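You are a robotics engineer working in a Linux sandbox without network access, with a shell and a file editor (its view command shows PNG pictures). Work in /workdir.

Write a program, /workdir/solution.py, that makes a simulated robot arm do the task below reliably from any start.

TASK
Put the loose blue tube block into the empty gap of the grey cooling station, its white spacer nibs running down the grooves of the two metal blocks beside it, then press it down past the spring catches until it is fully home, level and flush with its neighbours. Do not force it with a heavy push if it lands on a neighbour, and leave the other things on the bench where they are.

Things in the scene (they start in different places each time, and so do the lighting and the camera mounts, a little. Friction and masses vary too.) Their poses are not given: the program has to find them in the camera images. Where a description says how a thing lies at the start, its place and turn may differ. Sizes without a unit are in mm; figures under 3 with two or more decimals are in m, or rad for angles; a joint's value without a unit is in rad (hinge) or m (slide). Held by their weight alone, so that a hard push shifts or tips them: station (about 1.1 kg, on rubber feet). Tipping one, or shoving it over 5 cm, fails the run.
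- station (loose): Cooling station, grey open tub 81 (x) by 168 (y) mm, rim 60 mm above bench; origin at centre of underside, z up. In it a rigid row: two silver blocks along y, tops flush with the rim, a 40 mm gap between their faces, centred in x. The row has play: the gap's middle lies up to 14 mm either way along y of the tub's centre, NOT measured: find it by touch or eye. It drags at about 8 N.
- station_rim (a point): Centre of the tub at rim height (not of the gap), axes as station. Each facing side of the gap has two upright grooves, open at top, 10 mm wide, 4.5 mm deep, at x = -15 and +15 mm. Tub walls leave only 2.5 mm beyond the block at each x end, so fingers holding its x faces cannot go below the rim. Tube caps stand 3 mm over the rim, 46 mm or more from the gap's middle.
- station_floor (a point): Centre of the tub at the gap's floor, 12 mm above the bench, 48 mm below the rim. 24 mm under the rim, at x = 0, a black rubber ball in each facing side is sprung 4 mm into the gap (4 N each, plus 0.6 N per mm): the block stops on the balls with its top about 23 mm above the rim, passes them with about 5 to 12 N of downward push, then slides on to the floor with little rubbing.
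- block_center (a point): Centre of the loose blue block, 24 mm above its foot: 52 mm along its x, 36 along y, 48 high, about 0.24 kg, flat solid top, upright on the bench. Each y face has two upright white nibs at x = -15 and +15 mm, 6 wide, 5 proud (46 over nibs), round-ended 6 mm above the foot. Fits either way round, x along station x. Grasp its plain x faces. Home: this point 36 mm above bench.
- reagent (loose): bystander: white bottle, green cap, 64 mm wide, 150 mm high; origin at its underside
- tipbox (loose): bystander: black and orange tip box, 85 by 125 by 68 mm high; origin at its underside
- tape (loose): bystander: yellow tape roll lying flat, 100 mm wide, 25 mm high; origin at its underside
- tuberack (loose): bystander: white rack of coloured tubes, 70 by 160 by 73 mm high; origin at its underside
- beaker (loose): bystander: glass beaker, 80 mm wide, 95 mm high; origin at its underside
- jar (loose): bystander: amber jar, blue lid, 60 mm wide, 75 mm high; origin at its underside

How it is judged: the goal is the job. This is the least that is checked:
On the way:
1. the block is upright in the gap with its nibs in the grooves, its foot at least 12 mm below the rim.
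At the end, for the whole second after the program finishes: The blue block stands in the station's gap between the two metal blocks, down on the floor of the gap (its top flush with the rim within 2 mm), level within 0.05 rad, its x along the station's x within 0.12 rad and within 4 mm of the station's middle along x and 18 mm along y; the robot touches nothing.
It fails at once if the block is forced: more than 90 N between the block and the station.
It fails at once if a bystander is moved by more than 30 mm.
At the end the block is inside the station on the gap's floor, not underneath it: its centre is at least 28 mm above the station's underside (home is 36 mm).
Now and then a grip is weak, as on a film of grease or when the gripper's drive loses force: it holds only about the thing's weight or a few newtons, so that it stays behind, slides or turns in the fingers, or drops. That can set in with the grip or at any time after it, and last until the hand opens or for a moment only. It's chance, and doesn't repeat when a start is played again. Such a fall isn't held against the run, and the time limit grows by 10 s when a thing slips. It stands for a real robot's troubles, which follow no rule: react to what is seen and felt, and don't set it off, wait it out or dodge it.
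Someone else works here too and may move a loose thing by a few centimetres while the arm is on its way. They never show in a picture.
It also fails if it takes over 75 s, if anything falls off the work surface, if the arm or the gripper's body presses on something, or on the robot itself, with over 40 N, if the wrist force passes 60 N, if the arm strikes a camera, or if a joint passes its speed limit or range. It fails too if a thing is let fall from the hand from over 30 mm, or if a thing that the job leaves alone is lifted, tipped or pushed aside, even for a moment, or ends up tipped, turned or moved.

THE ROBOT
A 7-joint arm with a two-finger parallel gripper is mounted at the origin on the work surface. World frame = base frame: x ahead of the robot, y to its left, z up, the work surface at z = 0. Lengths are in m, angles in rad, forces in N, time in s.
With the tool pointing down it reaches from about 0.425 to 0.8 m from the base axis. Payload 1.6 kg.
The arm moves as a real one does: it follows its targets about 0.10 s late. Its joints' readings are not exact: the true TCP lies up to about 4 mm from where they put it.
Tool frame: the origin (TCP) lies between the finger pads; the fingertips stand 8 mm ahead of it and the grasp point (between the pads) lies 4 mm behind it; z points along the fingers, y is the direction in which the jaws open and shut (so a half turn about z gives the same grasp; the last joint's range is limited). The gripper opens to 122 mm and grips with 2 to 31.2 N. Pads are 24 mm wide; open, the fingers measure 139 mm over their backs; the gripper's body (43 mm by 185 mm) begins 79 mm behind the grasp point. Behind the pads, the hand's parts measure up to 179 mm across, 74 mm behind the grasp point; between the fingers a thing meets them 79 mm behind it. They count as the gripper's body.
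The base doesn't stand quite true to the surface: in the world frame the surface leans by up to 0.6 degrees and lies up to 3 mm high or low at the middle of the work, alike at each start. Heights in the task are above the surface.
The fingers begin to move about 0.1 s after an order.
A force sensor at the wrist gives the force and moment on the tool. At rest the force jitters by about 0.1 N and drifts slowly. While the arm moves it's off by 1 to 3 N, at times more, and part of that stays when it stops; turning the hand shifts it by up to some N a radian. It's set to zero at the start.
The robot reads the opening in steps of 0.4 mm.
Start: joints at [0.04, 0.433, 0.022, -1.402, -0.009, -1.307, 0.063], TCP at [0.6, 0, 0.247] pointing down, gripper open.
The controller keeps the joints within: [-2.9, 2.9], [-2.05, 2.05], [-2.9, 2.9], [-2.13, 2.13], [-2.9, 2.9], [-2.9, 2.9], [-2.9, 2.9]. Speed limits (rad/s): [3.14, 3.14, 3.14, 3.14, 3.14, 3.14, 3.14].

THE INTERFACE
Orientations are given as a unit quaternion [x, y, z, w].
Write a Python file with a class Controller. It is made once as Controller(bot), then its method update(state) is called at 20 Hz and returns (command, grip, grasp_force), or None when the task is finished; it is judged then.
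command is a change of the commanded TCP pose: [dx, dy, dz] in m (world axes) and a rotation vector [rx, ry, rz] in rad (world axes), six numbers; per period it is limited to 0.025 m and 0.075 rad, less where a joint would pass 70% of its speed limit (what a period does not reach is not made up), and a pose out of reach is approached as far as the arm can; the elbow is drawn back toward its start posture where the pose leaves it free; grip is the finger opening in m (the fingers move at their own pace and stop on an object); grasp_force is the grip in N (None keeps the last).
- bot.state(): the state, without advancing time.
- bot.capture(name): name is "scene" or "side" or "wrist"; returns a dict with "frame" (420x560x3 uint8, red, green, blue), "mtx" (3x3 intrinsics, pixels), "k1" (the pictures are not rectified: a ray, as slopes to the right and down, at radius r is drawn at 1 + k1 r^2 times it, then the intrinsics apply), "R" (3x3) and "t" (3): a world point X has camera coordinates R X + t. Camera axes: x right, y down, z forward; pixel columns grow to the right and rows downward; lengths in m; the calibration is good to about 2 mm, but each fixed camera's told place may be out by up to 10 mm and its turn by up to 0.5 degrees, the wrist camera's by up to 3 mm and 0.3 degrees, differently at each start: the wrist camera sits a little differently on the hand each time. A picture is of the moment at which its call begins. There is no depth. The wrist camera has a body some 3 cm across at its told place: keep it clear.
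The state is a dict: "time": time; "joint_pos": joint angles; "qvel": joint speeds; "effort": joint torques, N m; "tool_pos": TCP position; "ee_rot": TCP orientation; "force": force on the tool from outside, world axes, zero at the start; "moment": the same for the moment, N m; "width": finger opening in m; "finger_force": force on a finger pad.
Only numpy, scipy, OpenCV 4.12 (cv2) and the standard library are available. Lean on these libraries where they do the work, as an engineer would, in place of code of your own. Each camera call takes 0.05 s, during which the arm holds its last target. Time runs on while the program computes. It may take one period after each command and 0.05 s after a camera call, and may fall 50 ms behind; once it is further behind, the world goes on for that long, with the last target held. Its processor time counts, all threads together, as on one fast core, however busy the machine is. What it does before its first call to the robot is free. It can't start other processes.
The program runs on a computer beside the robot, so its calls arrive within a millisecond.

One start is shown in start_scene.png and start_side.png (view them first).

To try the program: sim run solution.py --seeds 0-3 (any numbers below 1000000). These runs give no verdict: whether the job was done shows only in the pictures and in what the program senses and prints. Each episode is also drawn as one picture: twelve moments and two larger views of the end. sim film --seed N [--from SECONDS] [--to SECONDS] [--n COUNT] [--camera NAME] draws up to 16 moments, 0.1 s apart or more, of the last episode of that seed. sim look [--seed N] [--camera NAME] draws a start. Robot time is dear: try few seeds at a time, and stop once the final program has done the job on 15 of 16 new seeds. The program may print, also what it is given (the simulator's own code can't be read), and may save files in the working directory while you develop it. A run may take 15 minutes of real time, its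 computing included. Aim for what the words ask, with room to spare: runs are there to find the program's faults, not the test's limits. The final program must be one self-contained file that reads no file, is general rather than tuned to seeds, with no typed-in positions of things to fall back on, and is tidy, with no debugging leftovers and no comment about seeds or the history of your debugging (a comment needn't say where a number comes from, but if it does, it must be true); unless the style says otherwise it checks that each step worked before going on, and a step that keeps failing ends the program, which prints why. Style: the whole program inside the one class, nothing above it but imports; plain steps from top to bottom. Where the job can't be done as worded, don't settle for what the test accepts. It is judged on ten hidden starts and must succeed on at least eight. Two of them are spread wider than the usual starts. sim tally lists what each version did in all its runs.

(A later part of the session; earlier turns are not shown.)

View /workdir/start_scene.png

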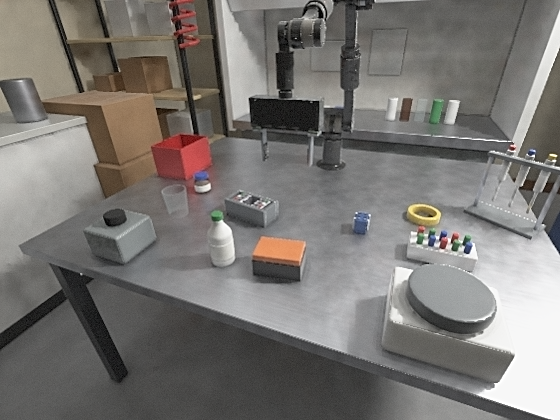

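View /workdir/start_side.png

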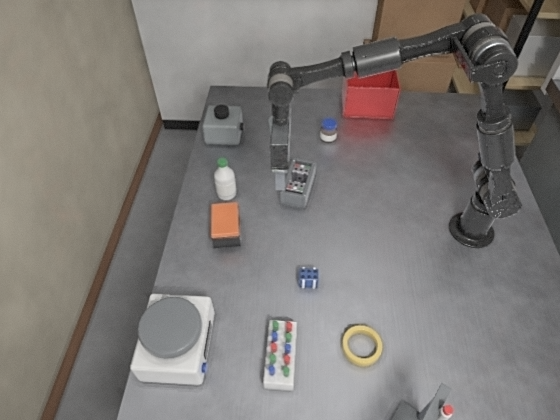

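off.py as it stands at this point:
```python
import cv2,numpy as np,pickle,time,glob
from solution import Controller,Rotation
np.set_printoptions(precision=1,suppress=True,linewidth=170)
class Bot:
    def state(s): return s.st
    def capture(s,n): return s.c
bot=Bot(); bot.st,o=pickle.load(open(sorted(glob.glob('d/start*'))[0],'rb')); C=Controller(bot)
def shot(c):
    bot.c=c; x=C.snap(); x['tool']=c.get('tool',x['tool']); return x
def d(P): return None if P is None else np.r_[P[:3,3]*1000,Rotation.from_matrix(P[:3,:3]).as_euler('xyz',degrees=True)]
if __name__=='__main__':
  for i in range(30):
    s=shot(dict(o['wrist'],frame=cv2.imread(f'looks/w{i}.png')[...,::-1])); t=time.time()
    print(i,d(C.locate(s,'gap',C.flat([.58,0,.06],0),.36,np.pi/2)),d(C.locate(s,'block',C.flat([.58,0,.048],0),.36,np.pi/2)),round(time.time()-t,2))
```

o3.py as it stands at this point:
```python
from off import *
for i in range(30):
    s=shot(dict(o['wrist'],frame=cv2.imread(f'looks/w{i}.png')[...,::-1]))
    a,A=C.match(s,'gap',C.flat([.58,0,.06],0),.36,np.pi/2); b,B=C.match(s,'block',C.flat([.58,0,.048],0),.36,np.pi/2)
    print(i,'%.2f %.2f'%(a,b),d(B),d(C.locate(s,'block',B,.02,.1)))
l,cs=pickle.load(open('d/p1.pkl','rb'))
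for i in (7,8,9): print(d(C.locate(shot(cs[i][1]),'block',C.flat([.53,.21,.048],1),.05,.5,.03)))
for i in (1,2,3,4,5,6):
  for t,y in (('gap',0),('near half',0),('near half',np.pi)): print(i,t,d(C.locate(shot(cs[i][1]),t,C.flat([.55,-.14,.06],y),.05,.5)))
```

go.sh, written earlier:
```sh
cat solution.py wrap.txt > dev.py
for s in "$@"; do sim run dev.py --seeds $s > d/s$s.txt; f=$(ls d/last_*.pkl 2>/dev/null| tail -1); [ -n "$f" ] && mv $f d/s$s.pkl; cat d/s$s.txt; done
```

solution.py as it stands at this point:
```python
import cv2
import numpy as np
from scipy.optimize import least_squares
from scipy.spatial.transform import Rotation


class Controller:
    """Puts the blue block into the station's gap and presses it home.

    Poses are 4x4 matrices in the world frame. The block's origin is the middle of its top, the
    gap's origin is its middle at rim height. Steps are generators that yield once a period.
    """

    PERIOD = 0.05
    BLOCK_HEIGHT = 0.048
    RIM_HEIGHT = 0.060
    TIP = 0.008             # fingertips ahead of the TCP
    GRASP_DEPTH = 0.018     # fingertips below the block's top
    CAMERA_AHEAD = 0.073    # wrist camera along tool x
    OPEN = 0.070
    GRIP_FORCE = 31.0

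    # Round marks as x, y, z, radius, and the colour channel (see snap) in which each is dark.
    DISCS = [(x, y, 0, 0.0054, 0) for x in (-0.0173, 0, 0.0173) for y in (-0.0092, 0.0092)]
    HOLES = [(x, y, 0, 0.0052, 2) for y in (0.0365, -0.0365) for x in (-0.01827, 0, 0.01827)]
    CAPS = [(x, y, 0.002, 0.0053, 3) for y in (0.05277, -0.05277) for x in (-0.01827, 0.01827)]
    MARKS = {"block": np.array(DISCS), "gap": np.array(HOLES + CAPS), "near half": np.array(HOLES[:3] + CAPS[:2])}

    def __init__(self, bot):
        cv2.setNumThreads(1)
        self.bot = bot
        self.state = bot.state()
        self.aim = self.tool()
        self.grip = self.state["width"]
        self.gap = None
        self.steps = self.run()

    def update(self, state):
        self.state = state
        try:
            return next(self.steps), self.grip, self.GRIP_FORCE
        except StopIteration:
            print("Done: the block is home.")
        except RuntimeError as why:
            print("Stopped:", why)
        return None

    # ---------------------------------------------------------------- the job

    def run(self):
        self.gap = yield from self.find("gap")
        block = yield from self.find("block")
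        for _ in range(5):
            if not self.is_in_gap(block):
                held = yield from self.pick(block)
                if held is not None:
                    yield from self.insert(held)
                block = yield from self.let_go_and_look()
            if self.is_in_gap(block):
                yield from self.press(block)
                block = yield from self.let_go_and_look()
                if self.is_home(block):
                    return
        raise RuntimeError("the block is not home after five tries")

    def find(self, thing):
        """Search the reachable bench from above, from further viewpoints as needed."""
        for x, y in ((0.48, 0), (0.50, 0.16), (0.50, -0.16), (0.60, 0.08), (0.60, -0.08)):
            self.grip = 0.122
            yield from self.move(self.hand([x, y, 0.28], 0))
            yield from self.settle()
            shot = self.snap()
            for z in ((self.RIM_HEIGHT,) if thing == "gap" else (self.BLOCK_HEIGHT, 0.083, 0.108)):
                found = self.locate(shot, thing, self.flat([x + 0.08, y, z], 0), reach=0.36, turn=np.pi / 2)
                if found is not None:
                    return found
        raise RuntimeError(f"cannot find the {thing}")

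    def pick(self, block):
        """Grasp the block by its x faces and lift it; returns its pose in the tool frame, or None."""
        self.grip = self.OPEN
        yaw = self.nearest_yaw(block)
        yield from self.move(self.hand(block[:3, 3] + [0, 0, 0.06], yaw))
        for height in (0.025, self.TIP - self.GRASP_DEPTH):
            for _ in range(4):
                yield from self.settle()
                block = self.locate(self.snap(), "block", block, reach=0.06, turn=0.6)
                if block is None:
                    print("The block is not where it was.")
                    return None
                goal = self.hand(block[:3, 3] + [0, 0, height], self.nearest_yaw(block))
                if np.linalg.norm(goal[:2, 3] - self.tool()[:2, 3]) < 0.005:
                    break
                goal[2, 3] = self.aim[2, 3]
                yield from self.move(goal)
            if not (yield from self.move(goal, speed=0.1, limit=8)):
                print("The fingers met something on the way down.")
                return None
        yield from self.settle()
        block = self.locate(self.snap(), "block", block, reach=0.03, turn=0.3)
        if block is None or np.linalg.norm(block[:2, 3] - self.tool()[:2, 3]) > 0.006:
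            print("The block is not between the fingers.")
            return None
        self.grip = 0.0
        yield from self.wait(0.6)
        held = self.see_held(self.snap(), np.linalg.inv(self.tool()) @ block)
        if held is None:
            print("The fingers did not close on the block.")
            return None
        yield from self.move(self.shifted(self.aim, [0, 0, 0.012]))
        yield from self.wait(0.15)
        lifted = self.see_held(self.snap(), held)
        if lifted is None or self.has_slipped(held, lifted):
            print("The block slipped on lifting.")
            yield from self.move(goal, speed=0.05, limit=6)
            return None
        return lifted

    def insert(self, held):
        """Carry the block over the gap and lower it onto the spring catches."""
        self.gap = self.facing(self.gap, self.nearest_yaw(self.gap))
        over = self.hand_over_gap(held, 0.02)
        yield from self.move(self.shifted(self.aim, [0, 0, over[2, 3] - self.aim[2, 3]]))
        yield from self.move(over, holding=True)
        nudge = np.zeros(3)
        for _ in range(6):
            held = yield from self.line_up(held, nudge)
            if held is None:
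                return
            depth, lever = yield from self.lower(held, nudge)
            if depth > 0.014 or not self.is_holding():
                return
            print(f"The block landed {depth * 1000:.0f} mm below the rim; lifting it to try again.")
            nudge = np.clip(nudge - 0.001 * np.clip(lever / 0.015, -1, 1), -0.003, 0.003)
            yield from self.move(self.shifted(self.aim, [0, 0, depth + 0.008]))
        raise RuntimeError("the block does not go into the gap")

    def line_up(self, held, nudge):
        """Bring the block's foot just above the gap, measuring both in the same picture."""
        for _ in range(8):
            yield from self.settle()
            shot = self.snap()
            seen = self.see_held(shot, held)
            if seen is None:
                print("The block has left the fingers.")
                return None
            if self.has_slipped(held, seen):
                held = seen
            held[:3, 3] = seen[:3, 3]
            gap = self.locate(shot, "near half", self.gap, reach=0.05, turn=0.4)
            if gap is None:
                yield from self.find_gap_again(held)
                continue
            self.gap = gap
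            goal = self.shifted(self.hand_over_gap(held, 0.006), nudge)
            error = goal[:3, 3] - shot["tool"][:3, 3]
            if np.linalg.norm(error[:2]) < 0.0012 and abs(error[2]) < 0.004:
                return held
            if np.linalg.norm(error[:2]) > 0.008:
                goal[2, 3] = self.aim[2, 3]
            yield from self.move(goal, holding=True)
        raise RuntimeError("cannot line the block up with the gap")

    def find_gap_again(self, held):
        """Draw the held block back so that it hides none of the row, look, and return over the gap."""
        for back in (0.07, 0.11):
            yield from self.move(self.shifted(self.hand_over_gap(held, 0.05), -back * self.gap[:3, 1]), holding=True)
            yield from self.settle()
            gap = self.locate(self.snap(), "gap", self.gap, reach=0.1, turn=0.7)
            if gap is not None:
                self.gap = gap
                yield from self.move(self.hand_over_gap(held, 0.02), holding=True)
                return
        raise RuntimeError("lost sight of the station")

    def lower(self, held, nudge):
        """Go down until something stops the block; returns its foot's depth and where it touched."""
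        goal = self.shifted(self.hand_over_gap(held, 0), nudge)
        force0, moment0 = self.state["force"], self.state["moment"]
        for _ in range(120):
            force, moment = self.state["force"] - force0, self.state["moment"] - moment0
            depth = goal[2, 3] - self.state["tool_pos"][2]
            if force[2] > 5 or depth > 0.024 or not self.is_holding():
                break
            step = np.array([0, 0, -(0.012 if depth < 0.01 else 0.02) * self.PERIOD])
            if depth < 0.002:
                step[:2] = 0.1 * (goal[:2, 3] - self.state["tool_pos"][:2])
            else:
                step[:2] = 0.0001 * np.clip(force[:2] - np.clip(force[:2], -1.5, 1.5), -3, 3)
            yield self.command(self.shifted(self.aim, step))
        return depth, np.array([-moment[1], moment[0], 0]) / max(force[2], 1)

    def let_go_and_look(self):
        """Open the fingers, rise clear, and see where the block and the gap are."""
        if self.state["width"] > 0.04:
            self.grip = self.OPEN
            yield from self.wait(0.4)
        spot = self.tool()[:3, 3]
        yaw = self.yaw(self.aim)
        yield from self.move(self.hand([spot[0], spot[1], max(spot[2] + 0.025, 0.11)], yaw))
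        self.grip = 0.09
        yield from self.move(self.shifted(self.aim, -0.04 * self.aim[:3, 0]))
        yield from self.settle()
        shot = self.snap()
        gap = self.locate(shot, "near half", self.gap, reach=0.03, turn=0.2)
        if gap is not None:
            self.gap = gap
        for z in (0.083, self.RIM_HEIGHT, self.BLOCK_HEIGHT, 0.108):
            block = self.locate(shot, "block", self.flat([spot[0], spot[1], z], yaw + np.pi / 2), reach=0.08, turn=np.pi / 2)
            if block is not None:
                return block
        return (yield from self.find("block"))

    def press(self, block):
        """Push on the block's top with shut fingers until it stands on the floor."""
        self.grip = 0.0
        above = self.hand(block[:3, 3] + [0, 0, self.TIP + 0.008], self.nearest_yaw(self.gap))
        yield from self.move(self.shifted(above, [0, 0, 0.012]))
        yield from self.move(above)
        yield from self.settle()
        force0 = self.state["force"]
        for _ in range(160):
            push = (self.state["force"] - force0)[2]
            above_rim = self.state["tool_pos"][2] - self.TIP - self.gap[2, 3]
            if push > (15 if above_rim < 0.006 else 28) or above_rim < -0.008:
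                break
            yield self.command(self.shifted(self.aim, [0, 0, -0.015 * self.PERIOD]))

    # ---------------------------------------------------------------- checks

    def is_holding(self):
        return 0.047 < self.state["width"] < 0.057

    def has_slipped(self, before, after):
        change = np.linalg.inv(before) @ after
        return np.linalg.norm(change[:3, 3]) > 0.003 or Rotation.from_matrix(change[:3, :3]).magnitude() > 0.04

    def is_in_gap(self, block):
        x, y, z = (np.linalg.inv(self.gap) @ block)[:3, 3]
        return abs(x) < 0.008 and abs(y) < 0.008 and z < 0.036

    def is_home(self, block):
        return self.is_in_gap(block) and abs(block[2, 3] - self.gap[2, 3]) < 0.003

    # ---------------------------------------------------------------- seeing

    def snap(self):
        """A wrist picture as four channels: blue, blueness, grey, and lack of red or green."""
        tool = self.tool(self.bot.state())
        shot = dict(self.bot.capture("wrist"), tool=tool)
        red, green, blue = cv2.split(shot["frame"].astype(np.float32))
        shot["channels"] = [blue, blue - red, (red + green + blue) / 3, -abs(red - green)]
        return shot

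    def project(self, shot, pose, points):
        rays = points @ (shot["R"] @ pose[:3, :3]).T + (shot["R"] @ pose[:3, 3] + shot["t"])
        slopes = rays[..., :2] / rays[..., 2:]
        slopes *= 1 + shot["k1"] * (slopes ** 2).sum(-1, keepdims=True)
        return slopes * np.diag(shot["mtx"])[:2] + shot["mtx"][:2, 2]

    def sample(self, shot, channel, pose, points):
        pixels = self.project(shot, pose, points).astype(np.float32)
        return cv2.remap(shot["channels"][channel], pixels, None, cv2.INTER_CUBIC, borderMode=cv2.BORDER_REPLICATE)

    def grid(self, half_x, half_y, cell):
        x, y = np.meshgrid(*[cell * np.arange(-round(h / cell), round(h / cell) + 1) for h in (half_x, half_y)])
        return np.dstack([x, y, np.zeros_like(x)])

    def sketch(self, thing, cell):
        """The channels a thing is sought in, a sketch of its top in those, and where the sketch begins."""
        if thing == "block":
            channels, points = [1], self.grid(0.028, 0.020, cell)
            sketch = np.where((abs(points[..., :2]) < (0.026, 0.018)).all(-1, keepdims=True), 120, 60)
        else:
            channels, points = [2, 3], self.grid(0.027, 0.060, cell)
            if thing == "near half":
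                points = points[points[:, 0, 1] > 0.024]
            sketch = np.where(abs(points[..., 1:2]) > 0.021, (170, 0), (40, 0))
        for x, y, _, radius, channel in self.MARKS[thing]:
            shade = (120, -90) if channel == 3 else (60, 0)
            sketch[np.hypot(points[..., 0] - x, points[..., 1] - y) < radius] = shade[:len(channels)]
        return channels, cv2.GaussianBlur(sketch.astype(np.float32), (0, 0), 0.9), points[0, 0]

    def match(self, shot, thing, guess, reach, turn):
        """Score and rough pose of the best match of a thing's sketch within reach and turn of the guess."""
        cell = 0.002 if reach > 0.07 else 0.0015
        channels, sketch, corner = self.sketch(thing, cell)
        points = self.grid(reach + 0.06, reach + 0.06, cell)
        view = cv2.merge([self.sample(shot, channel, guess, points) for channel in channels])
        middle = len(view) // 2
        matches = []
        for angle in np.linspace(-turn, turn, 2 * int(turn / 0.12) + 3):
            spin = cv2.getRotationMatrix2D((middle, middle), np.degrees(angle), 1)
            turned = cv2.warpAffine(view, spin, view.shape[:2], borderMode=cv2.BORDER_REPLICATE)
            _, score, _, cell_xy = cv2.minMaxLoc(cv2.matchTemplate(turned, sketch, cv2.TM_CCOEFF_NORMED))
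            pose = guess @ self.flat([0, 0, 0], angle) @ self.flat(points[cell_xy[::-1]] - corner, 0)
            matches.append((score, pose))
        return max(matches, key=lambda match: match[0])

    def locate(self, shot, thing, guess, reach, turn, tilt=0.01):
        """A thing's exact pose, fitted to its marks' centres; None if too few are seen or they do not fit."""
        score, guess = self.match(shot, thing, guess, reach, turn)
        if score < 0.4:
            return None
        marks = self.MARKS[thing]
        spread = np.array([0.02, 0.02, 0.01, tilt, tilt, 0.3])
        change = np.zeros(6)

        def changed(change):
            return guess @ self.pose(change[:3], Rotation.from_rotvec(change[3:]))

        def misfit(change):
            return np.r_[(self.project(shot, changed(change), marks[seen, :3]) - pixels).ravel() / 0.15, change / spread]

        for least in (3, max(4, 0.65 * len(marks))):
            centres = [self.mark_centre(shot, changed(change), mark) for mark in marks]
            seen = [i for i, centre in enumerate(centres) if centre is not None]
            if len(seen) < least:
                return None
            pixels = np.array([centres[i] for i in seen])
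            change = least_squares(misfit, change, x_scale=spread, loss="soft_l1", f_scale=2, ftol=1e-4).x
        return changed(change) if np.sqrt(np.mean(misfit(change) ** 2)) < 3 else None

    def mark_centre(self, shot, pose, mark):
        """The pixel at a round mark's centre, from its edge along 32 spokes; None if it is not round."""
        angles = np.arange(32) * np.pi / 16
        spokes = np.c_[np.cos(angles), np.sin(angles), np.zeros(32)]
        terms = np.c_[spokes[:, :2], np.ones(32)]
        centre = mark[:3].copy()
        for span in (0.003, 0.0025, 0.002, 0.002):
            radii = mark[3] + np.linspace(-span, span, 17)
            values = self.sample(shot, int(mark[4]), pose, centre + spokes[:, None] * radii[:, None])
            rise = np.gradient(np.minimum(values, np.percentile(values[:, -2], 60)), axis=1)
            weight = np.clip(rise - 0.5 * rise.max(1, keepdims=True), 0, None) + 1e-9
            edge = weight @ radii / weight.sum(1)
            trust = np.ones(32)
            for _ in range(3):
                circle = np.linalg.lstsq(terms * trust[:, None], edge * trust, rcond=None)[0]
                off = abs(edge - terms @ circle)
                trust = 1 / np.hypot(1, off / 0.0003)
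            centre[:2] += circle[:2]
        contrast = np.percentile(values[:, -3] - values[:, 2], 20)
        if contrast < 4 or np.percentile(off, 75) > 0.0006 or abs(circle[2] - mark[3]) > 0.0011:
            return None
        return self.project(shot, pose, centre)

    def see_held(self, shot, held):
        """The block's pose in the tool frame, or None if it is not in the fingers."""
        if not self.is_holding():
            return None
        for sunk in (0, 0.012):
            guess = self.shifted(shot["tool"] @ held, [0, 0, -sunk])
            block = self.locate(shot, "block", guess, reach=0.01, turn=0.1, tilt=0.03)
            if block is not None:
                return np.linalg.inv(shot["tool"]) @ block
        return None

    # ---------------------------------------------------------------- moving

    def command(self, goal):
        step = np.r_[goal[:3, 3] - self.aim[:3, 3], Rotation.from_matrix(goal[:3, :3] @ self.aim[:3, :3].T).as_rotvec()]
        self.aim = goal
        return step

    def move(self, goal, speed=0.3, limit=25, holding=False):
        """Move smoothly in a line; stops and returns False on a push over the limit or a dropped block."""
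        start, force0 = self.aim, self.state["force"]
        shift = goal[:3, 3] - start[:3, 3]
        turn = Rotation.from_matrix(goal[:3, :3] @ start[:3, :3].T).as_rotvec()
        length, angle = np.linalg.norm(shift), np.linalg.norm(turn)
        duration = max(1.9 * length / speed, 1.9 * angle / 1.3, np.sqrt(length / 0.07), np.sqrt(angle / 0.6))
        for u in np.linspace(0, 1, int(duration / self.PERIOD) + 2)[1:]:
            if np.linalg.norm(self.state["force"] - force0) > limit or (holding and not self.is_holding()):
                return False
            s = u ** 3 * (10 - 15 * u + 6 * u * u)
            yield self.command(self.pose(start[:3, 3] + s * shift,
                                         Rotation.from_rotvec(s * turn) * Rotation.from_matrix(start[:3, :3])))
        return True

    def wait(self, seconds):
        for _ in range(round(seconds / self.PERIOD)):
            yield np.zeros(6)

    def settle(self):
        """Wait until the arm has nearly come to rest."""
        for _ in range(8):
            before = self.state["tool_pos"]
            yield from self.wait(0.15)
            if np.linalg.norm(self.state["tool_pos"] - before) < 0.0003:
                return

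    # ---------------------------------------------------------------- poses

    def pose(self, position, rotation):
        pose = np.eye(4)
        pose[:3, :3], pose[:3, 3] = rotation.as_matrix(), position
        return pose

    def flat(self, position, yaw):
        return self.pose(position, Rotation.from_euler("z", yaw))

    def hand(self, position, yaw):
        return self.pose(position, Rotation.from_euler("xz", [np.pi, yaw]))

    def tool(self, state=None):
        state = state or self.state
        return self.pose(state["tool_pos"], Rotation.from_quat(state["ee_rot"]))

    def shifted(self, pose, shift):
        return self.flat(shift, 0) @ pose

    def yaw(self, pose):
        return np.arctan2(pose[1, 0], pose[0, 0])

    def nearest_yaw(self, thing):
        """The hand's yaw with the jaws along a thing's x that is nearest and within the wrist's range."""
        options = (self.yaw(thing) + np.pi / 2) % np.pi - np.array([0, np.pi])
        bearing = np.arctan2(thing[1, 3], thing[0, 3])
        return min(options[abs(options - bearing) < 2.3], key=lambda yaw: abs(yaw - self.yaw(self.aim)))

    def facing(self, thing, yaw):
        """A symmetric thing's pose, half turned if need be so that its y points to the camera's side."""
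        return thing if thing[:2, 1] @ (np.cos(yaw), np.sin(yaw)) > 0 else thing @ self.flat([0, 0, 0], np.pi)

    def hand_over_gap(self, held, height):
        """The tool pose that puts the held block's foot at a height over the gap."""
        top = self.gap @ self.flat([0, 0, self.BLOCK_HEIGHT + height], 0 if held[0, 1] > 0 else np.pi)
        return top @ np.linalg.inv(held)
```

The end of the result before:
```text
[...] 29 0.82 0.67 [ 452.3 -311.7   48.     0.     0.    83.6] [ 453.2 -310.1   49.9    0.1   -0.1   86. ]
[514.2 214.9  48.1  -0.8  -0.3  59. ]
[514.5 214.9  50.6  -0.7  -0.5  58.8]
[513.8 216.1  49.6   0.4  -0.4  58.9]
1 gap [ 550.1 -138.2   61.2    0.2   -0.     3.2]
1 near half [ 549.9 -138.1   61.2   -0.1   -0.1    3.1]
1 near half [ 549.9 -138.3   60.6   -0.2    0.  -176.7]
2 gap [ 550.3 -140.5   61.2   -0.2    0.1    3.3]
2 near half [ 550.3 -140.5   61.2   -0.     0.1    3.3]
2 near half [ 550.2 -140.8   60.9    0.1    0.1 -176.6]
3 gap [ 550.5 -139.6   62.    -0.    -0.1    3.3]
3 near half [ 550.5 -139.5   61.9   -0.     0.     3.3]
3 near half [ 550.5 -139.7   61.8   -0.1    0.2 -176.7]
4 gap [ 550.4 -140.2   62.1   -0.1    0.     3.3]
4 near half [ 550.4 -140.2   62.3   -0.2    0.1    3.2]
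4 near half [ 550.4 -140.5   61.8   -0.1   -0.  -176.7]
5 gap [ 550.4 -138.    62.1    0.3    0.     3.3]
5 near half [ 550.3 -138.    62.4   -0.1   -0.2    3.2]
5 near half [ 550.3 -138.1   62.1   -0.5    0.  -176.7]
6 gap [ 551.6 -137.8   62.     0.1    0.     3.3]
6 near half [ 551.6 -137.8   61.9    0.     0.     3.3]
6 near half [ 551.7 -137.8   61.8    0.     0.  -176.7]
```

```bash
cd /workdir; cat > o4.py <<'E'
from off import *
truth={0:(543,-34,1.6),1:(502,95,34),2:(545,-57,-44),3:(526,196,59),4:(569,-176,56),5:(505,100,33),6:(663,-187,-80),7:(441,138,-24),8:(606,-81,19),11:(465,-29,58),15:(449,-298,-82),16:(608,256,16),17:(428,-139,1),19:(495,284,-43),20:(555,80,-68),22:(537,22,-10),23:(527,-75,-32),24:(425,87,18),27:(528,94,-4),28:(573,-132,85),29:(452,-311,86)}
S={i:shot(dict(o['wrist'],frame=cv2.imread(f'looks/w{i}.png')[...,::-1])) for i in truth}
def run(ch,half,top,out,disc,blur,noise,wb=1):
    cell=.002; P=C.grid(*half,cell); sk=np.where((abs(P[...,:2])<(.0261,.0181)).all(-1,keepdims=True),top,out).astype('f4')
    for x,y,_,r,_ in C.DISCS: sk[np.hypot(P[...,0]-x,P[...,1]-y)<r]=disc
    sk=cv2.GaussianBlur(sk,(0,0),blur); pts=C.grid(.36,.36,cell); g=C.flat([.58,0,.048],0); R=[]
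    for i,t in truth.items():
        v=cv2.merge([C.sample(S[i],c,g,pts)*(wb if c==0 else 1) for c in ch]); v=v+np.random.default_rng(0).normal(0,noise,v.shape).astype('f4'); m=len(v)//2; good=bad=0
        for a in np.linspace(-np.pi/2,np.pi/2,29):
            w=cv2.warpAffine(v,cv2.getRotationMatrix2D((m,m),np.degrees(a),1),v.shape[:2],flags=cv2.INTER_LINEAR,borderMode=1)
            _,s,_,xy=cv2.minMaxLoc(cv2.matchTemplate(w,sk,cv2.TM_CCOEFF_NORMED)); p=g@C.flat([0,0,0],a)@C.flat(pts[xy[::-1]]-P[0,0],0)
            e=np.hypot(*(p[:2,3]*1000-t[:2])); da=abs((np.degrees(a)-t[2]+90)%180-90)
            if e<7 and da<8: good=max(good,s)
            elif e>7 or da>25: bad=max(bad,s)
        R.append((good,bad))
    R=np.array(R); print(ch,half,top,out,disc,blur,noise,wb,'min good %.2f max bad %.2f min margin %.2f'%(R[:,0].min(),R[:,1].max(),(R[:,0]-R[:,1]).min()))
run([1],(.028,.02),120,60,60,.9,3)
run([1],(.024,.016),120,60,60,.9,3)
run([1],(.026,.018),120,60,60,.9,3)
run([1],(.03,.022),120,60,70,1.1,3)
run([0,1],(.024,.016),(130,55),(0,0),(100,0),.9,3,.3)
run([0,1],(.024,.016),(70,55),(0,0),(60,0),.9,3,.15)
run([0,1],(.024,.016),(130,55),(0,0),(60,0),.9,3,1)
E
python3 o4.py
```

```text
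[1] (0.028, 0.02) 120 60 60 0.9 3 1 min good 0.47 max bad 0.58 min margin 0.04
[1] (0.024, 0.016) 120 60 60 0.9 3 1 min good 0.56 max bad 0.65 min margin 0.06
[1] (0.026, 0.018) 120 60 60 0.9 3 1 min good 0.34 max bad 0.51 min margin 0.01
[1] (0.03, 0.022) 120 60 70 1.1 3 1 min good 0.62 max bad 0.70 min margin 0.01
[0, 1] (0.024, 0.016) (130, 55) (0, 0) (100, 0) 0.9 3 0.3 min good 0.56 max bad 0.60 min margin 0.06
[0, 1] (0.024, 0.016) (70, 55) (0, 0) (60, 0) 0.9 3 0.15 min good 0.55 max bad 0.63 min margin 0.06
[0, 1] (0.024, 0.016) (130, 55) (0, 0) (60, 0) 0.9 3 1 min good 0.68 max bad 0.58 min margin 0.13
```

```bash
cd /workdir; python3 - <<'E'
s=open('solution.py').read()
s=s.replace("[1], self.grid(0.028, 0.020, cell)","[0, 1], self.grid(0.024, 0.016, cell)").replace("np.where((abs(points[..., :2]) < (0.026, 0.018)).all(-1, keepdims=True), 120, 60)","np.full((*points.shape[:2], 2), (130, 55))")
s=s.replace('''            shade = (120, -90) if channel == 3 else (60, 0)
''','').replace("shade[:len(channels)]","(120, -90) if channel == 3 else (60, 0)")
s=s.replace("        middle = len(view) // 2\n","        view += np.random.default_rng(0).normal(0, 3, view.shape)  # so that blank areas match nothing\n        middle = len(view) // 2\n")
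s=s.replace("max(4, 0.65 * len(marks))","0.8 * len(marks)").replace("for least in (3,","for least in (2,")
s=s.replace("        if score < 0.4:\n",'''        if score < 0.4 or (thing == "block" and not self.is_blue(shot, guess)):\n''')
s=s.replace('''    def is_in_gap(''','''    def is_blue(self, shot, block):
        top = self.sample(shot, 1, block, self.grid(0.024, 0.016, 0.002))
        return np.percentile(top, 75) > np.median(shot["channels"][1][::8, ::8]) + 10

    def is_in_gap(''')
open('solution.py','w').write(s)
E
python3 o3.py | head -30; bash go.sh 3
```

```text
0 0.80 0.83 [544. -34.  48.   0.   0.   0.] [543.  -34.1  47.5  -0.2  -0.5   1.5]
1 0.81 0.72 [504.3  94.2  48.    0.    0.   32.1] [501.1  95.7  42.8  -0.4  -0.2  34.1]
2 0.83 0.84 [546.1 -56.6  48.    0.    0.  -45. ] None
3 0.82 0.68 [526.4 196.7  48.    0.    0.   57.9] None
4 0.84 0.86 [ 570.9 -176.2   48.     0.     0.    57.9] [ 569.3 -176.9   45.9    0.2   -0.6   56.3]
5 0.84 0.88 [507.3 100.7  48.    0.    0.   32.1] [502.9 102.5  40.6  -0.1  -0.   32.6]
6 0.90 0.89 [ 663.5 -186.1   48.     0.     0.   -77.1] [ 663.4 -187.9   44.9    0.3   -0.4  -80. ]
7 0.84 0.86 [442.  137.5  48.    0.    0.  -25.7] [440.9 139.1  46.   -0.1   0.4 -23.9]
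8 0.85 0.82 [606.5 -81.8  48.    0.    0.   19.3] None
9 0.72 0.43 [ 459.7 -138.2   48.     0.     0.    12.9] None
10 0.85 0.59 [588.5 199.1  48.    0.    0.  -12.9] None
11 0.87 0.70 [464.8 -29.2  48.    0.    0.   57.9] None
12 0.78 0.48 [ 441.9 -290.6   48.     0.     0.   -12.9] None
13 0.80 0.78 [509.6  85.7  48.    0.    0.  -57.9] [512.   85.   50.    0.2  -0.4 -58.8]
14 0.78 0.45 [ 452.7 -269.1   48.     0.     0.    12.9] None
15 0.84 0.80 [ 447.2 -299.    48.     0.     0.   -77.1] [ 448.2 -298.2   49.3   -1.     1.5  -81.8]
16 0.80 0.86 [609.1 256.   48.    0.    0.   19.3] [608.5 258.1  44.4   0.6  -0.5  16.4]
17 0.84 0.83 [ 428. -140.   48.    0.    0.    0.] [ 427.8 -139.9   46.9   -0.1   -0.4    0.8]
18 0.83 0.41 [ 442.3 -284.5   48.     0.     0.   -19.3] None
19 0.77 0.86 [495.1 282.8  48.    0.    0.  -45. ] None
20 0.81 0.85 [554.4  80.9  48.    0.    0.  -64.3] [554.6  81.1  46.4   0.   -0.  -67.7]
21 0.84 0.44 [478.6  31.2  48.    0.    0.  -19.3] None
22 0.84 0.86 [537.8  21.9  48.    0.    0.  -12.9] [534.2  22.3  40.   -0.    0.  -10.1]
23 0.84 0.88 [528.7 -74.1  48.    0.    0.  -32.1] [527.2 -74.9  46.8  -0.   -0.  -31.8]
24 0.83 0.85 [422.5  86.8  48.    0.    0.   19.3] None
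25 0.87 0.49 [606.9 -47.3  48.    0.    0.   -6.4] None
26 0.82 0.54 [457.9  -5.7  48.    0.    0.    6.4] None
27 0.85 0.89 [528.2  94.4  48.    0.    0.   -6.4] [525.4  95.8  40.9   0.    0.1  -4.1]
28 0.82 0.83 [ 573.2 -132.1   48.     0.     0.    83.6] [ 573.6 -132.1   47.9    0.3   -0.7   85.6]
29 0.82 0.81 [ 452.3 -311.7   48.     0.     0.    83.6] [ 453.2 -310.1   49.9    0.1   -0.1   86. ]
seed 3: ran (38.53 s, 1.08 s of it while the program computed)
  peaks (forces smoothed over 0.04 s; joint_speed as a share of its limit): {'wrist_N': 1.23, 'joint_speed': 0.26}; upsets: ['block was moved 25 mm at 3.6 s']
  printed:
    0.0 FIND
    1.6 #0 gap ([550.3, -140.3, 58.9], [-0.1, -0.0, 3.2]) tcp [482.1  -5.9 283.4]
    1.6 FIND
    2.4 #1 block ([527.3, 196.5, 45.2], [0.2, -0.0, 59.1]) tcp [482.   -6.1 283.4]
    2.4 PICK
    5.2 #2 block ([514.1, 215.8, 49.6], [0.4, -0.1, 58.8]) tcp [529.8 190.4 108.7]
    6.5 #3 block ([514.2, 215.5, 49.3], [0.1, -0.1, 58.8]) tcp [515.9 210.6 108.7]
    6.8 #4 block ([514.2, 215.5, 49.2], [0.1, -0.1, 58.9]) tcp [516.  210.3 108.7]
    7.0 #5 block ([514.1, 215.6, 49.0], [0.0, -0.2, 58.6]) tcp [516.2 210.  108.7]
    7.4 #6 block ([514.3, 215.5, 49.7], [-0.0, -0.4, 58.8]) tcp [516.2 210.  108.7]
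    7.7 #7 block ([514.2, 215.5, 49.2], [-0.2, -0.4, 58.7]) tcp [516.2 210.  108.7]
    7.9 #8 block ([514.2, 215.5, 49.1], [-0.4, -0.5, 58.6]) tcp [516.2 210.  108.7]
    8.2 #9 block ([514.3, 215.4, 49.8], [-0.3, -0.4, 58.7]) tcp [516.3 209.9 108.7]
    8.6 #10 block ([514.4, 215.4, 49.8], [-0.4, -0.5, 58.8]) tcp [516.3 209.7 108.6]
    The block is not between the fingers.
    8.6 LET_GO_AND_LOOK
    10.9 #11 near half None tcp [484.  225.1 137.3]
    10.9 #11 block ([515.0, 215.2, 48.5], [-0.2, -0.1, 59.0]) tcp [484.  225.1 137.3]
    10.9 PICK
    12.5 #12 block ([514.1, 215.6, 48.8], [-0.2, -0.3, 58.8]) tcp [516.8 210.3 111.9]
    12.9 #13 block ([514.1, 215.5, 49.2], [-0.2, -0.3, 58.6]) tcp [516.7 210.5 111.9]
    13.2 #14 block ([514.3, 215.5, 49.5], [-0.1, -0.4, 58.8]) tcp [516.7 210.5 111.9]
    13.5 #15 block ([514.3, 215.4, 49.6], [-0.2, -0.4, 58.8]) tcp [516.8 210.6 111.9]
    13.8 #16 block ([514.3, 215.5, 49.4], [-0.2, -0.1, 58.6]) tcp [516.8 210.5 111.9]
    14.1 #17 block ([514.3, 215.5, 49.4], [-0.4, -0.0, 58.7]) tcp [516.4 210.  111.5]
    14.4 #18 block ([514.3, 215.6, 49.1], [-0.5, -0.0, 58.8]) tcp [516.4 209.6 111.5]
    14.6 #19 block ([514.2, 215.5, 49.3], [-0.7, -0.2, 58.8]) tcp [516.4 209.6 111.5]
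    14.9 #20 block ([514.2, 215.5, 49.2], [-0.6, -0.5, 58.9]) tcp [516.3 209.4 111.4]
    The block is not between the fingers.
    14.9 LET_GO_AND_LOOK
    17.3 #21 near half None tcp [483.9 225.1 140. ]
    17.3 #21 block ([514.9, 215.2, 48.4], [-0.3, -0.0, 59.0]) tcp [483.9 225.1 140. ]
    17.3 PICK
    18.8 #22 block ([514.2, 215.5, 49.4], [-0.6, -0.2, 59.0]) tcp [516.8 210.3 111.9]
    19.1 #23 block ([514.2, 215.5, 49.0], [-0.5, -0.4, 58.8]) tcp [516.8 210.3 111.9]
    19.4 #24 block ([514.2, 215.5, 49.1], [-0.3, -0.3, 58.8]) tcp [516.6 210.8 111.9]
    19.7 #25 block ([514.3, 215.4, 49.7], [-0.2, -0.1, 58.8]) tcp [516.7 210.7 111.9]
    20.0 #26 block ([514.3, 215.5, 49.4], [-0.4, -0.4, 58.8]) tcp [517.  209.9 111.9]
    20.4 #27 block ([514.3, 215.5, 49.3], [-0.3, -0.5, 58.7]) tcp [516.5 209.6 111.5]
    20.7 #28 block ([514.1, 215.6, 49.0], [-0.3, -0.6, 58.7]) tcp [516.4 209.6 111.4]
    20.9 #29 block ([514.2, 215.5, 49.4], [-0.3, -0.4, 58.8]) tcp [516.2 209.5 111.3]
    21.3 #30 block ([514.4, 215.5, 49.8], [-0.2, -0.3, 58.8]) tcp [516.3 209.5 111.4]
    The block is not between the fingers.
    21.3 LET_GO_AND_LOOK
    23.6 #31 near half None tcp [483.8 225.4 140. ]
    23.6 #31 block ([515.1, 215.1, 49.1], [-0.2, -0.1, 58.9]) tcp [483.8 225.4 140. ]
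    23.6 PICK
    25.1 #32 block ([514.3, 215.5, 49.5], [-0.1, -0.1, 58.7]) tcp [516.9 210.2 112.6]
    25.5 #33 block ([514.3, 215.4, 49.7], [-0.1, -0.1, 58.7]) tcp [516.9 210.3 112.6]
    25.7 #34 block ([514.3, 215.4, 49.7], [0.0, -0.0, 58.6]) tcp [516.8 210.4 112.6]
    26.0 #35 block ([514.1, 215.6, 49.0], [0.2, 0.1, 58.8]) tcp [516.9 210.3 112.6]
    26.3 #36 block ([514.3, 215.4, 49.5], [-0.1, 0.0, 58.9]) tcp [516.9 210.3 112.6]
    26.9 #37 block ([514.3, 215.5, 49.5], [-0.2, 0.2, 59.0]) tcp [516.4 209.4 112. ]
    27.2 #38 block ([514.3, 215.5, 49.4], [-0.4, 0.0, 59.0]) tcp [516.3 209.6 111.9]
    27.5 #39 block ([514.4, 215.4, 49.8], [-0.3, 0.2, 58.8]) tcp [516.3 209.6 111.9]
    27.8 #40 block ([514.3, 215.4, 49.7], [-0.4, 0.0, 58.8]) tcp [516.3 209.6 111.9]
    The block is not between the fingers.
    27.8 LET_GO_AND_LOOK
    30.2 #41 near half None tcp [483.8 225.5 140.5]
    30.2 #41 block ([515.0, 215.1, 48.8], [-0.1, -0.1, 58.9]) tcp [483.8 225.5 140.5]
    30.2 PICK
    31.7 #42 block ([514.3, 215.4, 49.7], [-0.1, -0.1, 58.7]) tcp [517.  209.6 112.3]
    32.0 #43 block ([514.2, 215.5, 49.0], [-0.5, -0.2, 59.0]) tcp [516.9 210.3 112.3]
    32.9 #44 block ([514.0, 215.7, 48.6], [-0.4, -0.5, 58.7]) tcp [517.  209.6 112.1]
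    33.2 #45 block ([514.2, 215.5, 49.3], [-0.3, -0.5, 58.8]) tcp [516.4 209.3 111.7]
    33.6 #46 block ([514.1, 215.6, 49.0], [-0.3, -0.4, 58.6]) tcp [516.3 209.3 111.6]
    33.9 #47 block ([514.2, 215.5, 49.3], [0.1, -0.1, 58.8]) tcp [516.3 209.3 111.6]
    34.2 #48 block ([514.1, 215.6, 48.9], [0.0, -0.1, 58.8]) tcp [516.4 209.3 111.6]
    34.4 #49 block ([514.1, 215.6, 49.0], [-0.3, -0.3, 58.8]) tcp [516.4 209.3 111.6]
    34.7 #50 block ([514.2, 215.5, 49.4], [-0.1, -0.2, 58.8]) tcp [516.4 209.3 111.8]
    The block is not between the fingers.
    34.7 LET_GO_AND_LOOK
    37.1 #51 near half None tcp [484.  225.3 140.9]
    37.1 #51 block ([515.0, 215.1, 49.0], [-0.2, -0.1, 58.9]) tcp [484.  225.3 140.9]
    Stopped: the block is not home after five tries
seed 3 drawn, picture: /workdir/pics/film_4_3.png
1 run
```

```bash
cd /workdir; cat > lg.py <<'E'
import pickle,sys,numpy as np
np.set_printoptions(precision=1,suppress=True,linewidth=170,floatmode='fixed')
l,s,c=pickle.load(open(f'd/s{sys.argv[1]}.pkl','rb')); a,b,n=map(float,sys.argv[2:5])
for x in l[::int(n)]:
    if a<=x['time']<=b: print('%.2f'%x['time'],x['ph'][:5],x['tool_pos']*1000,(x['tool_pos']-x['aim'])*1000,x['force'],x['moment']*1000,'%.1f %.1f'%(x['width']*1000,x['finger_force']))
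E
python3 lg.py 3 0 13 3
```

```text
0.00  [597.8   6.0 243.1] [0.0 0.0 0.0] [0.0 0.0 0.0] [-2.4 -3.3 -5.0] 122.1 0.0
0.15 find [597.7   6.1 243.4] [ 1.3  0.1 -0.1] [-0.1  0.0 -0.0] [2.0 4.1 1.7] 122.1 0.0
0.30 find [596.0   4.9 246.6] [ 7.2 -0.7  0.7] [-0.2  0.7 -0.9] [ 25.8 -29.1  -0.8] 122.1 0.0
0.45 find [585.2   0.3 250.8] [12.1 -4.4 -0.1] [ 0.0 -0.4 -0.6] [ -0.1 -12.2  -8.0] 122.1 0.0
0.60 find [566.8  -3.1 257.2] [15.7 -6.8 -0.5] [-0.2  0.9  0.6] [-9.1 -5.6  2.8] 122.1 0.0
0.75 find [543.6  -4.4 265.1] [16.9 -6.8 -0.3] [0.1 0.1 0.3] [26.3 14.3 -0.8] 122.1 0.0
0.90 find [519.6  -5.6 273.1] [14.8 -6.9  0.8] [ 0.5  1.4 -1.0] [22.6 10.5 -1.5] 122.1 0.0
1.05 find [498.8  -6.6 279.4] [ 9.7 -7.0  2.3] [-0.3  0.4 -1.4] [ 2.2 37.9  5.6] 122.1 0.0
1.20 find [486.9  -6.3 282.8] [ 5.5 -6.3  3.2] [-0.4 -0.3 -0.5] [ 0.8 24.6 -6.7] 122.1 0.0
1.35 find [482.5  -5.6 283.6] [ 2.5 -5.6  3.6] [-0.2 -0.1  0.2] [14.9 15.7 -6.1] 122.1 0.0
1.50 find [482.0  -5.7 283.4] [ 2.0 -5.7  3.4] [-0.1 -0.2 -0.4] [17.9 12.1 -0.8] 122.1 0.0
1.65 find [482.1  -5.9 283.4] [ 2.1 -5.9  3.4] [-0.1 -0.1 -0.1] [16.0 -2.2 -5.4] 122.1 0.0
2.37 find [482.1  -6.0 283.4] [ 2.1 -6.0  3.4] [ 0.2 -0.0 -0.3] [24.9  6.5  1.4] 122.1 0.0
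3.01 pick [482.0  -5.9 283.4] [ 1.9 -6.2  3.6] [-0.1 -0.3 -0.4] [4.9 5.6 4.0] 122.1 0.0
3.16 pick [482.6  -5.1 283.4] [ 1.8 -8.3  6.2] [-0.4 -0.1 -0.6] [ 2.8 19.3 -3.5] 100.7 0.0
3.31 pick [483.9  -1.6 281.1] [  1.1 -13.0  11.2] [ 0.2 -0.9  0.3] [-3.0 18.4 -0.4] 73.9 0.0
3.46 pick [486.2   6.0 271.0] [ -0.0 -19.9  14.0] [-0.9 -0.0 -0.3] [ 9.5  7.1 -2.3] 70.3 0.0
3.61 pick [490.5  21.1 256.1] [ -0.7 -25.1  17.2] [-0.5 -0.4  0.3] [-23.7  12.7   0.1] 70.0 0.0
3.76 pick [496.2  44.8 236.3] [ -0.9 -26.2  19.5] [ 0.2 -0.1  0.3] [10.4 19.8  7.5] 70.0 0.0
3.91 pick [502.8  70.3 213.3] [ -0.8 -28.0  20.7] [0.8 1.1 0.7] [ 5.2  9.6 -1.7] 70.0 0.0
4.06 pick [509.8  97.8 188.9] [ -0.5 -27.6  20.5] [ 1.0 -2.4  1.0] [11.4 -0.6  2.6] 70.0 0.0
4.21 pick [516.2 124.8 164.9] [  0.0 -25.5  18.6] [ 3.2  0.1 -0.4] [  6.8 -14.9  -8.1] 70.0 0.0
4.36 pick [519.9 150.2 142.0] [ -1.2 -20.4  13.8] [ 0.3 -2.2 -1.0] [14.5 19.0 -9.6] 70.0 0.0
4.51 pick [522.6 173.1 125.5] [ -2.0 -12.0  10.2] [ 0.2  1.2 -1.3] [97.0 23.5 -8.9] 70.0 0.0
4.66 pick [525.6 183.8 114.8] [-0.9 -9.6  6.8] [ 0.6 -0.2 -0.1] [20.8 17.2 -6.7] 70.0 0.0
4.81 pick [528.0 189.5 109.9] [ 0.7 -6.7  4.5] [ 0.2 -0.1 -0.9] [ 24.4  -7.8 -16.3] 70.0 0.0
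4.96 pick [529.2 190.4 108.8] [ 1.9 -6.1  3.6] [ 0.1 -0.5 -0.4] [11.5  3.2 -9.7] 70.0 0.0
5.11 pick [529.7 190.5 108.8] [ 2.3 -6.0  3.6] [ 0.3 -0.9 -0.3] [ 8.3 -4.2  5.3] 70.0 0.0
5.31 pick [529.7 190.5 108.7] [ 2.5 -6.0  3.5] [ 0.4 -0.6 -0.5] [22.7  1.0 -6.8] 70.0 0.0
5.46 pick [529.6 190.7 108.7] [ 5.0 -9.8  3.5] [ 0.4 -0.6 -0.2] [ 6.2  1.3 -4.7] 70.0 0.0
5.61 pick [528.8 193.3 108.6] [ 10.1 -15.8   3.4] [ 1.1 -0.7 -0.0] [ 18.9 -41.1  -3.6] 70.0 0.0
5.76 pick [520.3 204.7 105.8] [  5.8 -10.4   0.6] [ 0.3 -0.5  0.4] [7.9 8.1 4.6] 70.0 0.0
5.91 pick [515.5 213.0 106.4] [ 1.4 -2.8  1.2] [-0.9  0.3 -0.5] [64.2 20.2 -2.2] 70.0 0.0
6.06 pick [516.2 210.2 107.7] [ 2.1 -5.6  2.5] [-0.1 -0.9  0.0] [-9.8 -1.6  0.5] 70.0 0.0
6.21 pick [516.1 210.3 108.4] [ 2.1 -5.5  3.2] [ 0.2 -0.7  0.0] [9.8 2.4 1.0] 70.0 0.0
6.36 pick [516.0 210.5 108.6] [ 1.9 -5.2  3.4] [ 0.4 -0.3 -0.3] [8.9 2.0 0.1] 70.0 0.0
6.56 pick [515.9 210.6 108.7] [ 1.8 -5.0  3.5] [ 0.3 -0.5 -0.1] [21.5  2.4 -0.6] 70.0 0.0
6.71 pick [516.0 210.4 108.7] [ 1.8 -5.1  3.5] [ 0.3 -0.3 -0.2] [ 8.6 -3.2 -8.4] 70.0 0.0
6.91 pick [516.2 210.0 108.7] [ 2.0 -5.6  3.5] [ 0.4 -0.6 -0.1] [11.9 11.0 -3.2] 70.0 0.0
7.11 pick [516.3 209.8 108.7] [ 2.1 -5.7  3.5] [ 0.3 -0.5 -0.2] [14.6 -5.2 -4.7] 70.0 0.0
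7.26 pick [516.2 209.9 108.7] [ 2.1 -5.6  3.5] [ 0.3 -0.6 -0.4] [ 3.7  7.7 -2.2] 70.0 0.0
7.46 pick [516.2 210.0 108.7] [ 2.0 -5.5  3.5] [ 0.1 -0.6 -0.3] [11.2 10.3 -8.0] 70.0 0.0
7.61 pick [516.2 210.0 108.7] [ 1.9 -5.5  3.5] [ 0.2 -0.6 -0.2] [3.5 0.3 6.9] 70.0 0.0
7.81 pick [516.2 210.0 108.7] [ 2.0 -5.5  3.5] [ 0.1 -0.7 -0.2] [ 8.3 -1.0  0.4] 70.0 0.0
8.01 pick [516.2 209.9 108.7] [ 2.0 -5.6  3.5] [ 0.2 -0.7 -0.3] [10.9  1.9 -3.5] 70.0 0.0
8.16 pick [516.3 209.8 108.7] [ 2.1 -5.7  3.5] [ 0.2 -0.6 -0.4] [23.9 11.3  0.9] 70.0 0.0
8.36 pick [516.3 209.8 108.7] [ 1.9 -5.6  3.5] [ 0.2 -0.6 -0.3] [13.7 -1.7  3.4] 70.0 0.0
8.51 pick [516.3 209.6 108.7] [ 2.0 -5.8  3.5] [ 0.3 -0.8 -0.3] [5.4 6.2 2.1] 70.0 0.0
8.71 let_g [516.3 209.7 108.7] [ 2.0 -5.8  3.5] [ 0.3 -0.6 -0.5] [  7.4   7.4 -11.2] 70.0 0.0
8.86 let_g [516.3 209.7 108.7] [ 2.0 -5.8  3.5] [ 0.3 -0.7 -0.4] [13.2  7.6 -1.9] 70.0 0.0
9.01 let_g [516.4 209.3 108.7] [ 2.1 -6.1  3.5] [ 0.5 -0.7 -0.5] [14.4 -1.5  1.3] 70.0 0.0
9.16 let_g [516.3 209.2 108.7] [ 1.8 -5.7  1.1] [ 0.6 -0.4 -0.2] [26.9 -4.9 -2.7] 70.0 0.0
9.31 let_g [514.0 206.9 111.7] [-1.2 -5.9 -5.7] [-0.5 -1.5 -0.2] [10.4 19.4 -2.1] 70.0 0.0
9.46 let_g [516.3 205.3 124.2] [ 0.2 -5.0 -4.5] [-0.0 -0.9  0.1] [17.0 14.0  0.1] 70.0 0.0
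9.61 let_g [518.6 203.6 134.7] [ 2.2 -5.7  1.1] [-0.0 -0.9  0.3] [-2.1  1.9 -8.2] 70.0 0.0
9.76 let_g [518.6 203.2 137.0] [ 2.7 -6.5  3.3] [ 0.4 -0.5  0.0] [-4.7  6.5 -3.9] 70.0 0.0
9.91 let_g [518.5 203.2 138.1] [ 8.3 -9.9  4.4] [ 0.4 -0.8  0.2] [ 1.3 14.9 -0.6] 87.1 0.0
10.06 let_g [513.2 203.1 138.7] [ 13.9 -16.7   5.0] [ 1.1 -1.1 -0.6] [-94.6 -46.8 -13.6] 90.0 0.0
10.21 let_g [498.5 215.2 138.0] [ 10.1 -11.2   4.3] [ 0.5 -0.5 -0.1] [ 16.1  22.7 -11.9] 90.0 0.0
10.36 let_g [487.2 224.8 137.8] [ 4.3 -5.0  4.1] [-0.6 -0.3 -0.4] [61.3 39.5 -4.8] 90.0 0.0
10.51 let_g [483.1 225.0 137.4] [ 0.9 -5.1  3.8] [-0.2 -0.6  0.1] [-16.1 -10.4  10.8] 90.0 0.0
10.66 let_g [483.8 224.7 137.3] [ 1.6 -5.5  3.6] [ 0.2 -0.7 -0.5] [ 10.5  -9.9 -12.3] 90.0 0.0
10.81 let_g [484.0 225.0 137.3] [ 1.7 -5.1  3.6] [ 0.2 -0.3 -0.4] [18.9  9.4  0.8] 90.0 0.0
11.01 pick [484.1 225.1 137.3] [ 1.7 -5.0  3.7] [ 0.5 -0.5 -0.3] [11.6  2.4 -8.6] 90.0 0.0
11.16 pick [484.3 225.3 137.3] [-1.4 -3.3  6.2] [ 0.1 -0.3 -0.5] [22.2 19.2 -4.1] 77.8 0.0
11.31 pick [488.0 221.0 134.0] [-6.8 -3.4 10.0] [-0.4 -0.3 -0.8] [-9.2 64.2 -8.7] 70.3 0.0
11.46 pick [499.9 215.9 125.3] [-6.0 -3.4  9.9] [-1.1 -0.7 -0.2] [  4.2  -4.6 -13.5] 70.0 0.0
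11.61 pick [512.2 210.7 116.6] [-1.2 -5.2  6.9] [ 0.6 -0.4 -0.8] [ 7.4 -8.0 -1.0] 70.0 0.0
11.76 pick [518.4 205.3 112.4] [ 3.5 -9.9  3.9] [ 0.6 -0.6 -0.8] [ 6.6 -6.6 -7.9] 70.0 0.0
11.91 pick [519.1 205.5 112.0] [ 4.1 -9.7  3.5] [ 1.0 -0.6 -0.3] [40.3 -4.5 -7.7] 70.0 0.0
12.06 pick [517.2 210.1 112.0] [ 2.2 -5.1  3.5] [ 0.0 -0.5 -0.5] [22.7 10.5 -3.5] 70.0 0.0
12.21 pick [517.1 209.7 112.0] [ 2.1 -5.5  3.5] [ 0.2 -0.7  0.1] [ 7.3 -7.9 -9.6] 70.0 0.0
12.36 pick [516.9 210.1 112.0] [ 1.9 -5.1  3.5] [ 0.5 -0.6 -0.4] [  4.1  10.7 -16.0] 70.0 0.0
12.51 pick [516.8 210.3 111.9] [ 1.8 -4.9  3.5] [ 0.1 -0.6 -0.3] [10.4  0.2 -2.6] 70.0 0.0
12.71 pick [516.7 210.5 112.0] [ 2.7 -5.1  3.5] [ 0.4 -0.4 -0.4] [12.1  0.8 -2.1] 70.0 0.0
12.86 pick [516.7 210.5 111.9] [ 2.7 -5.1  3.5] [ 0.2 -0.6 -0.4] [14.5  7.8 -2.8] 70.0 0.0
```

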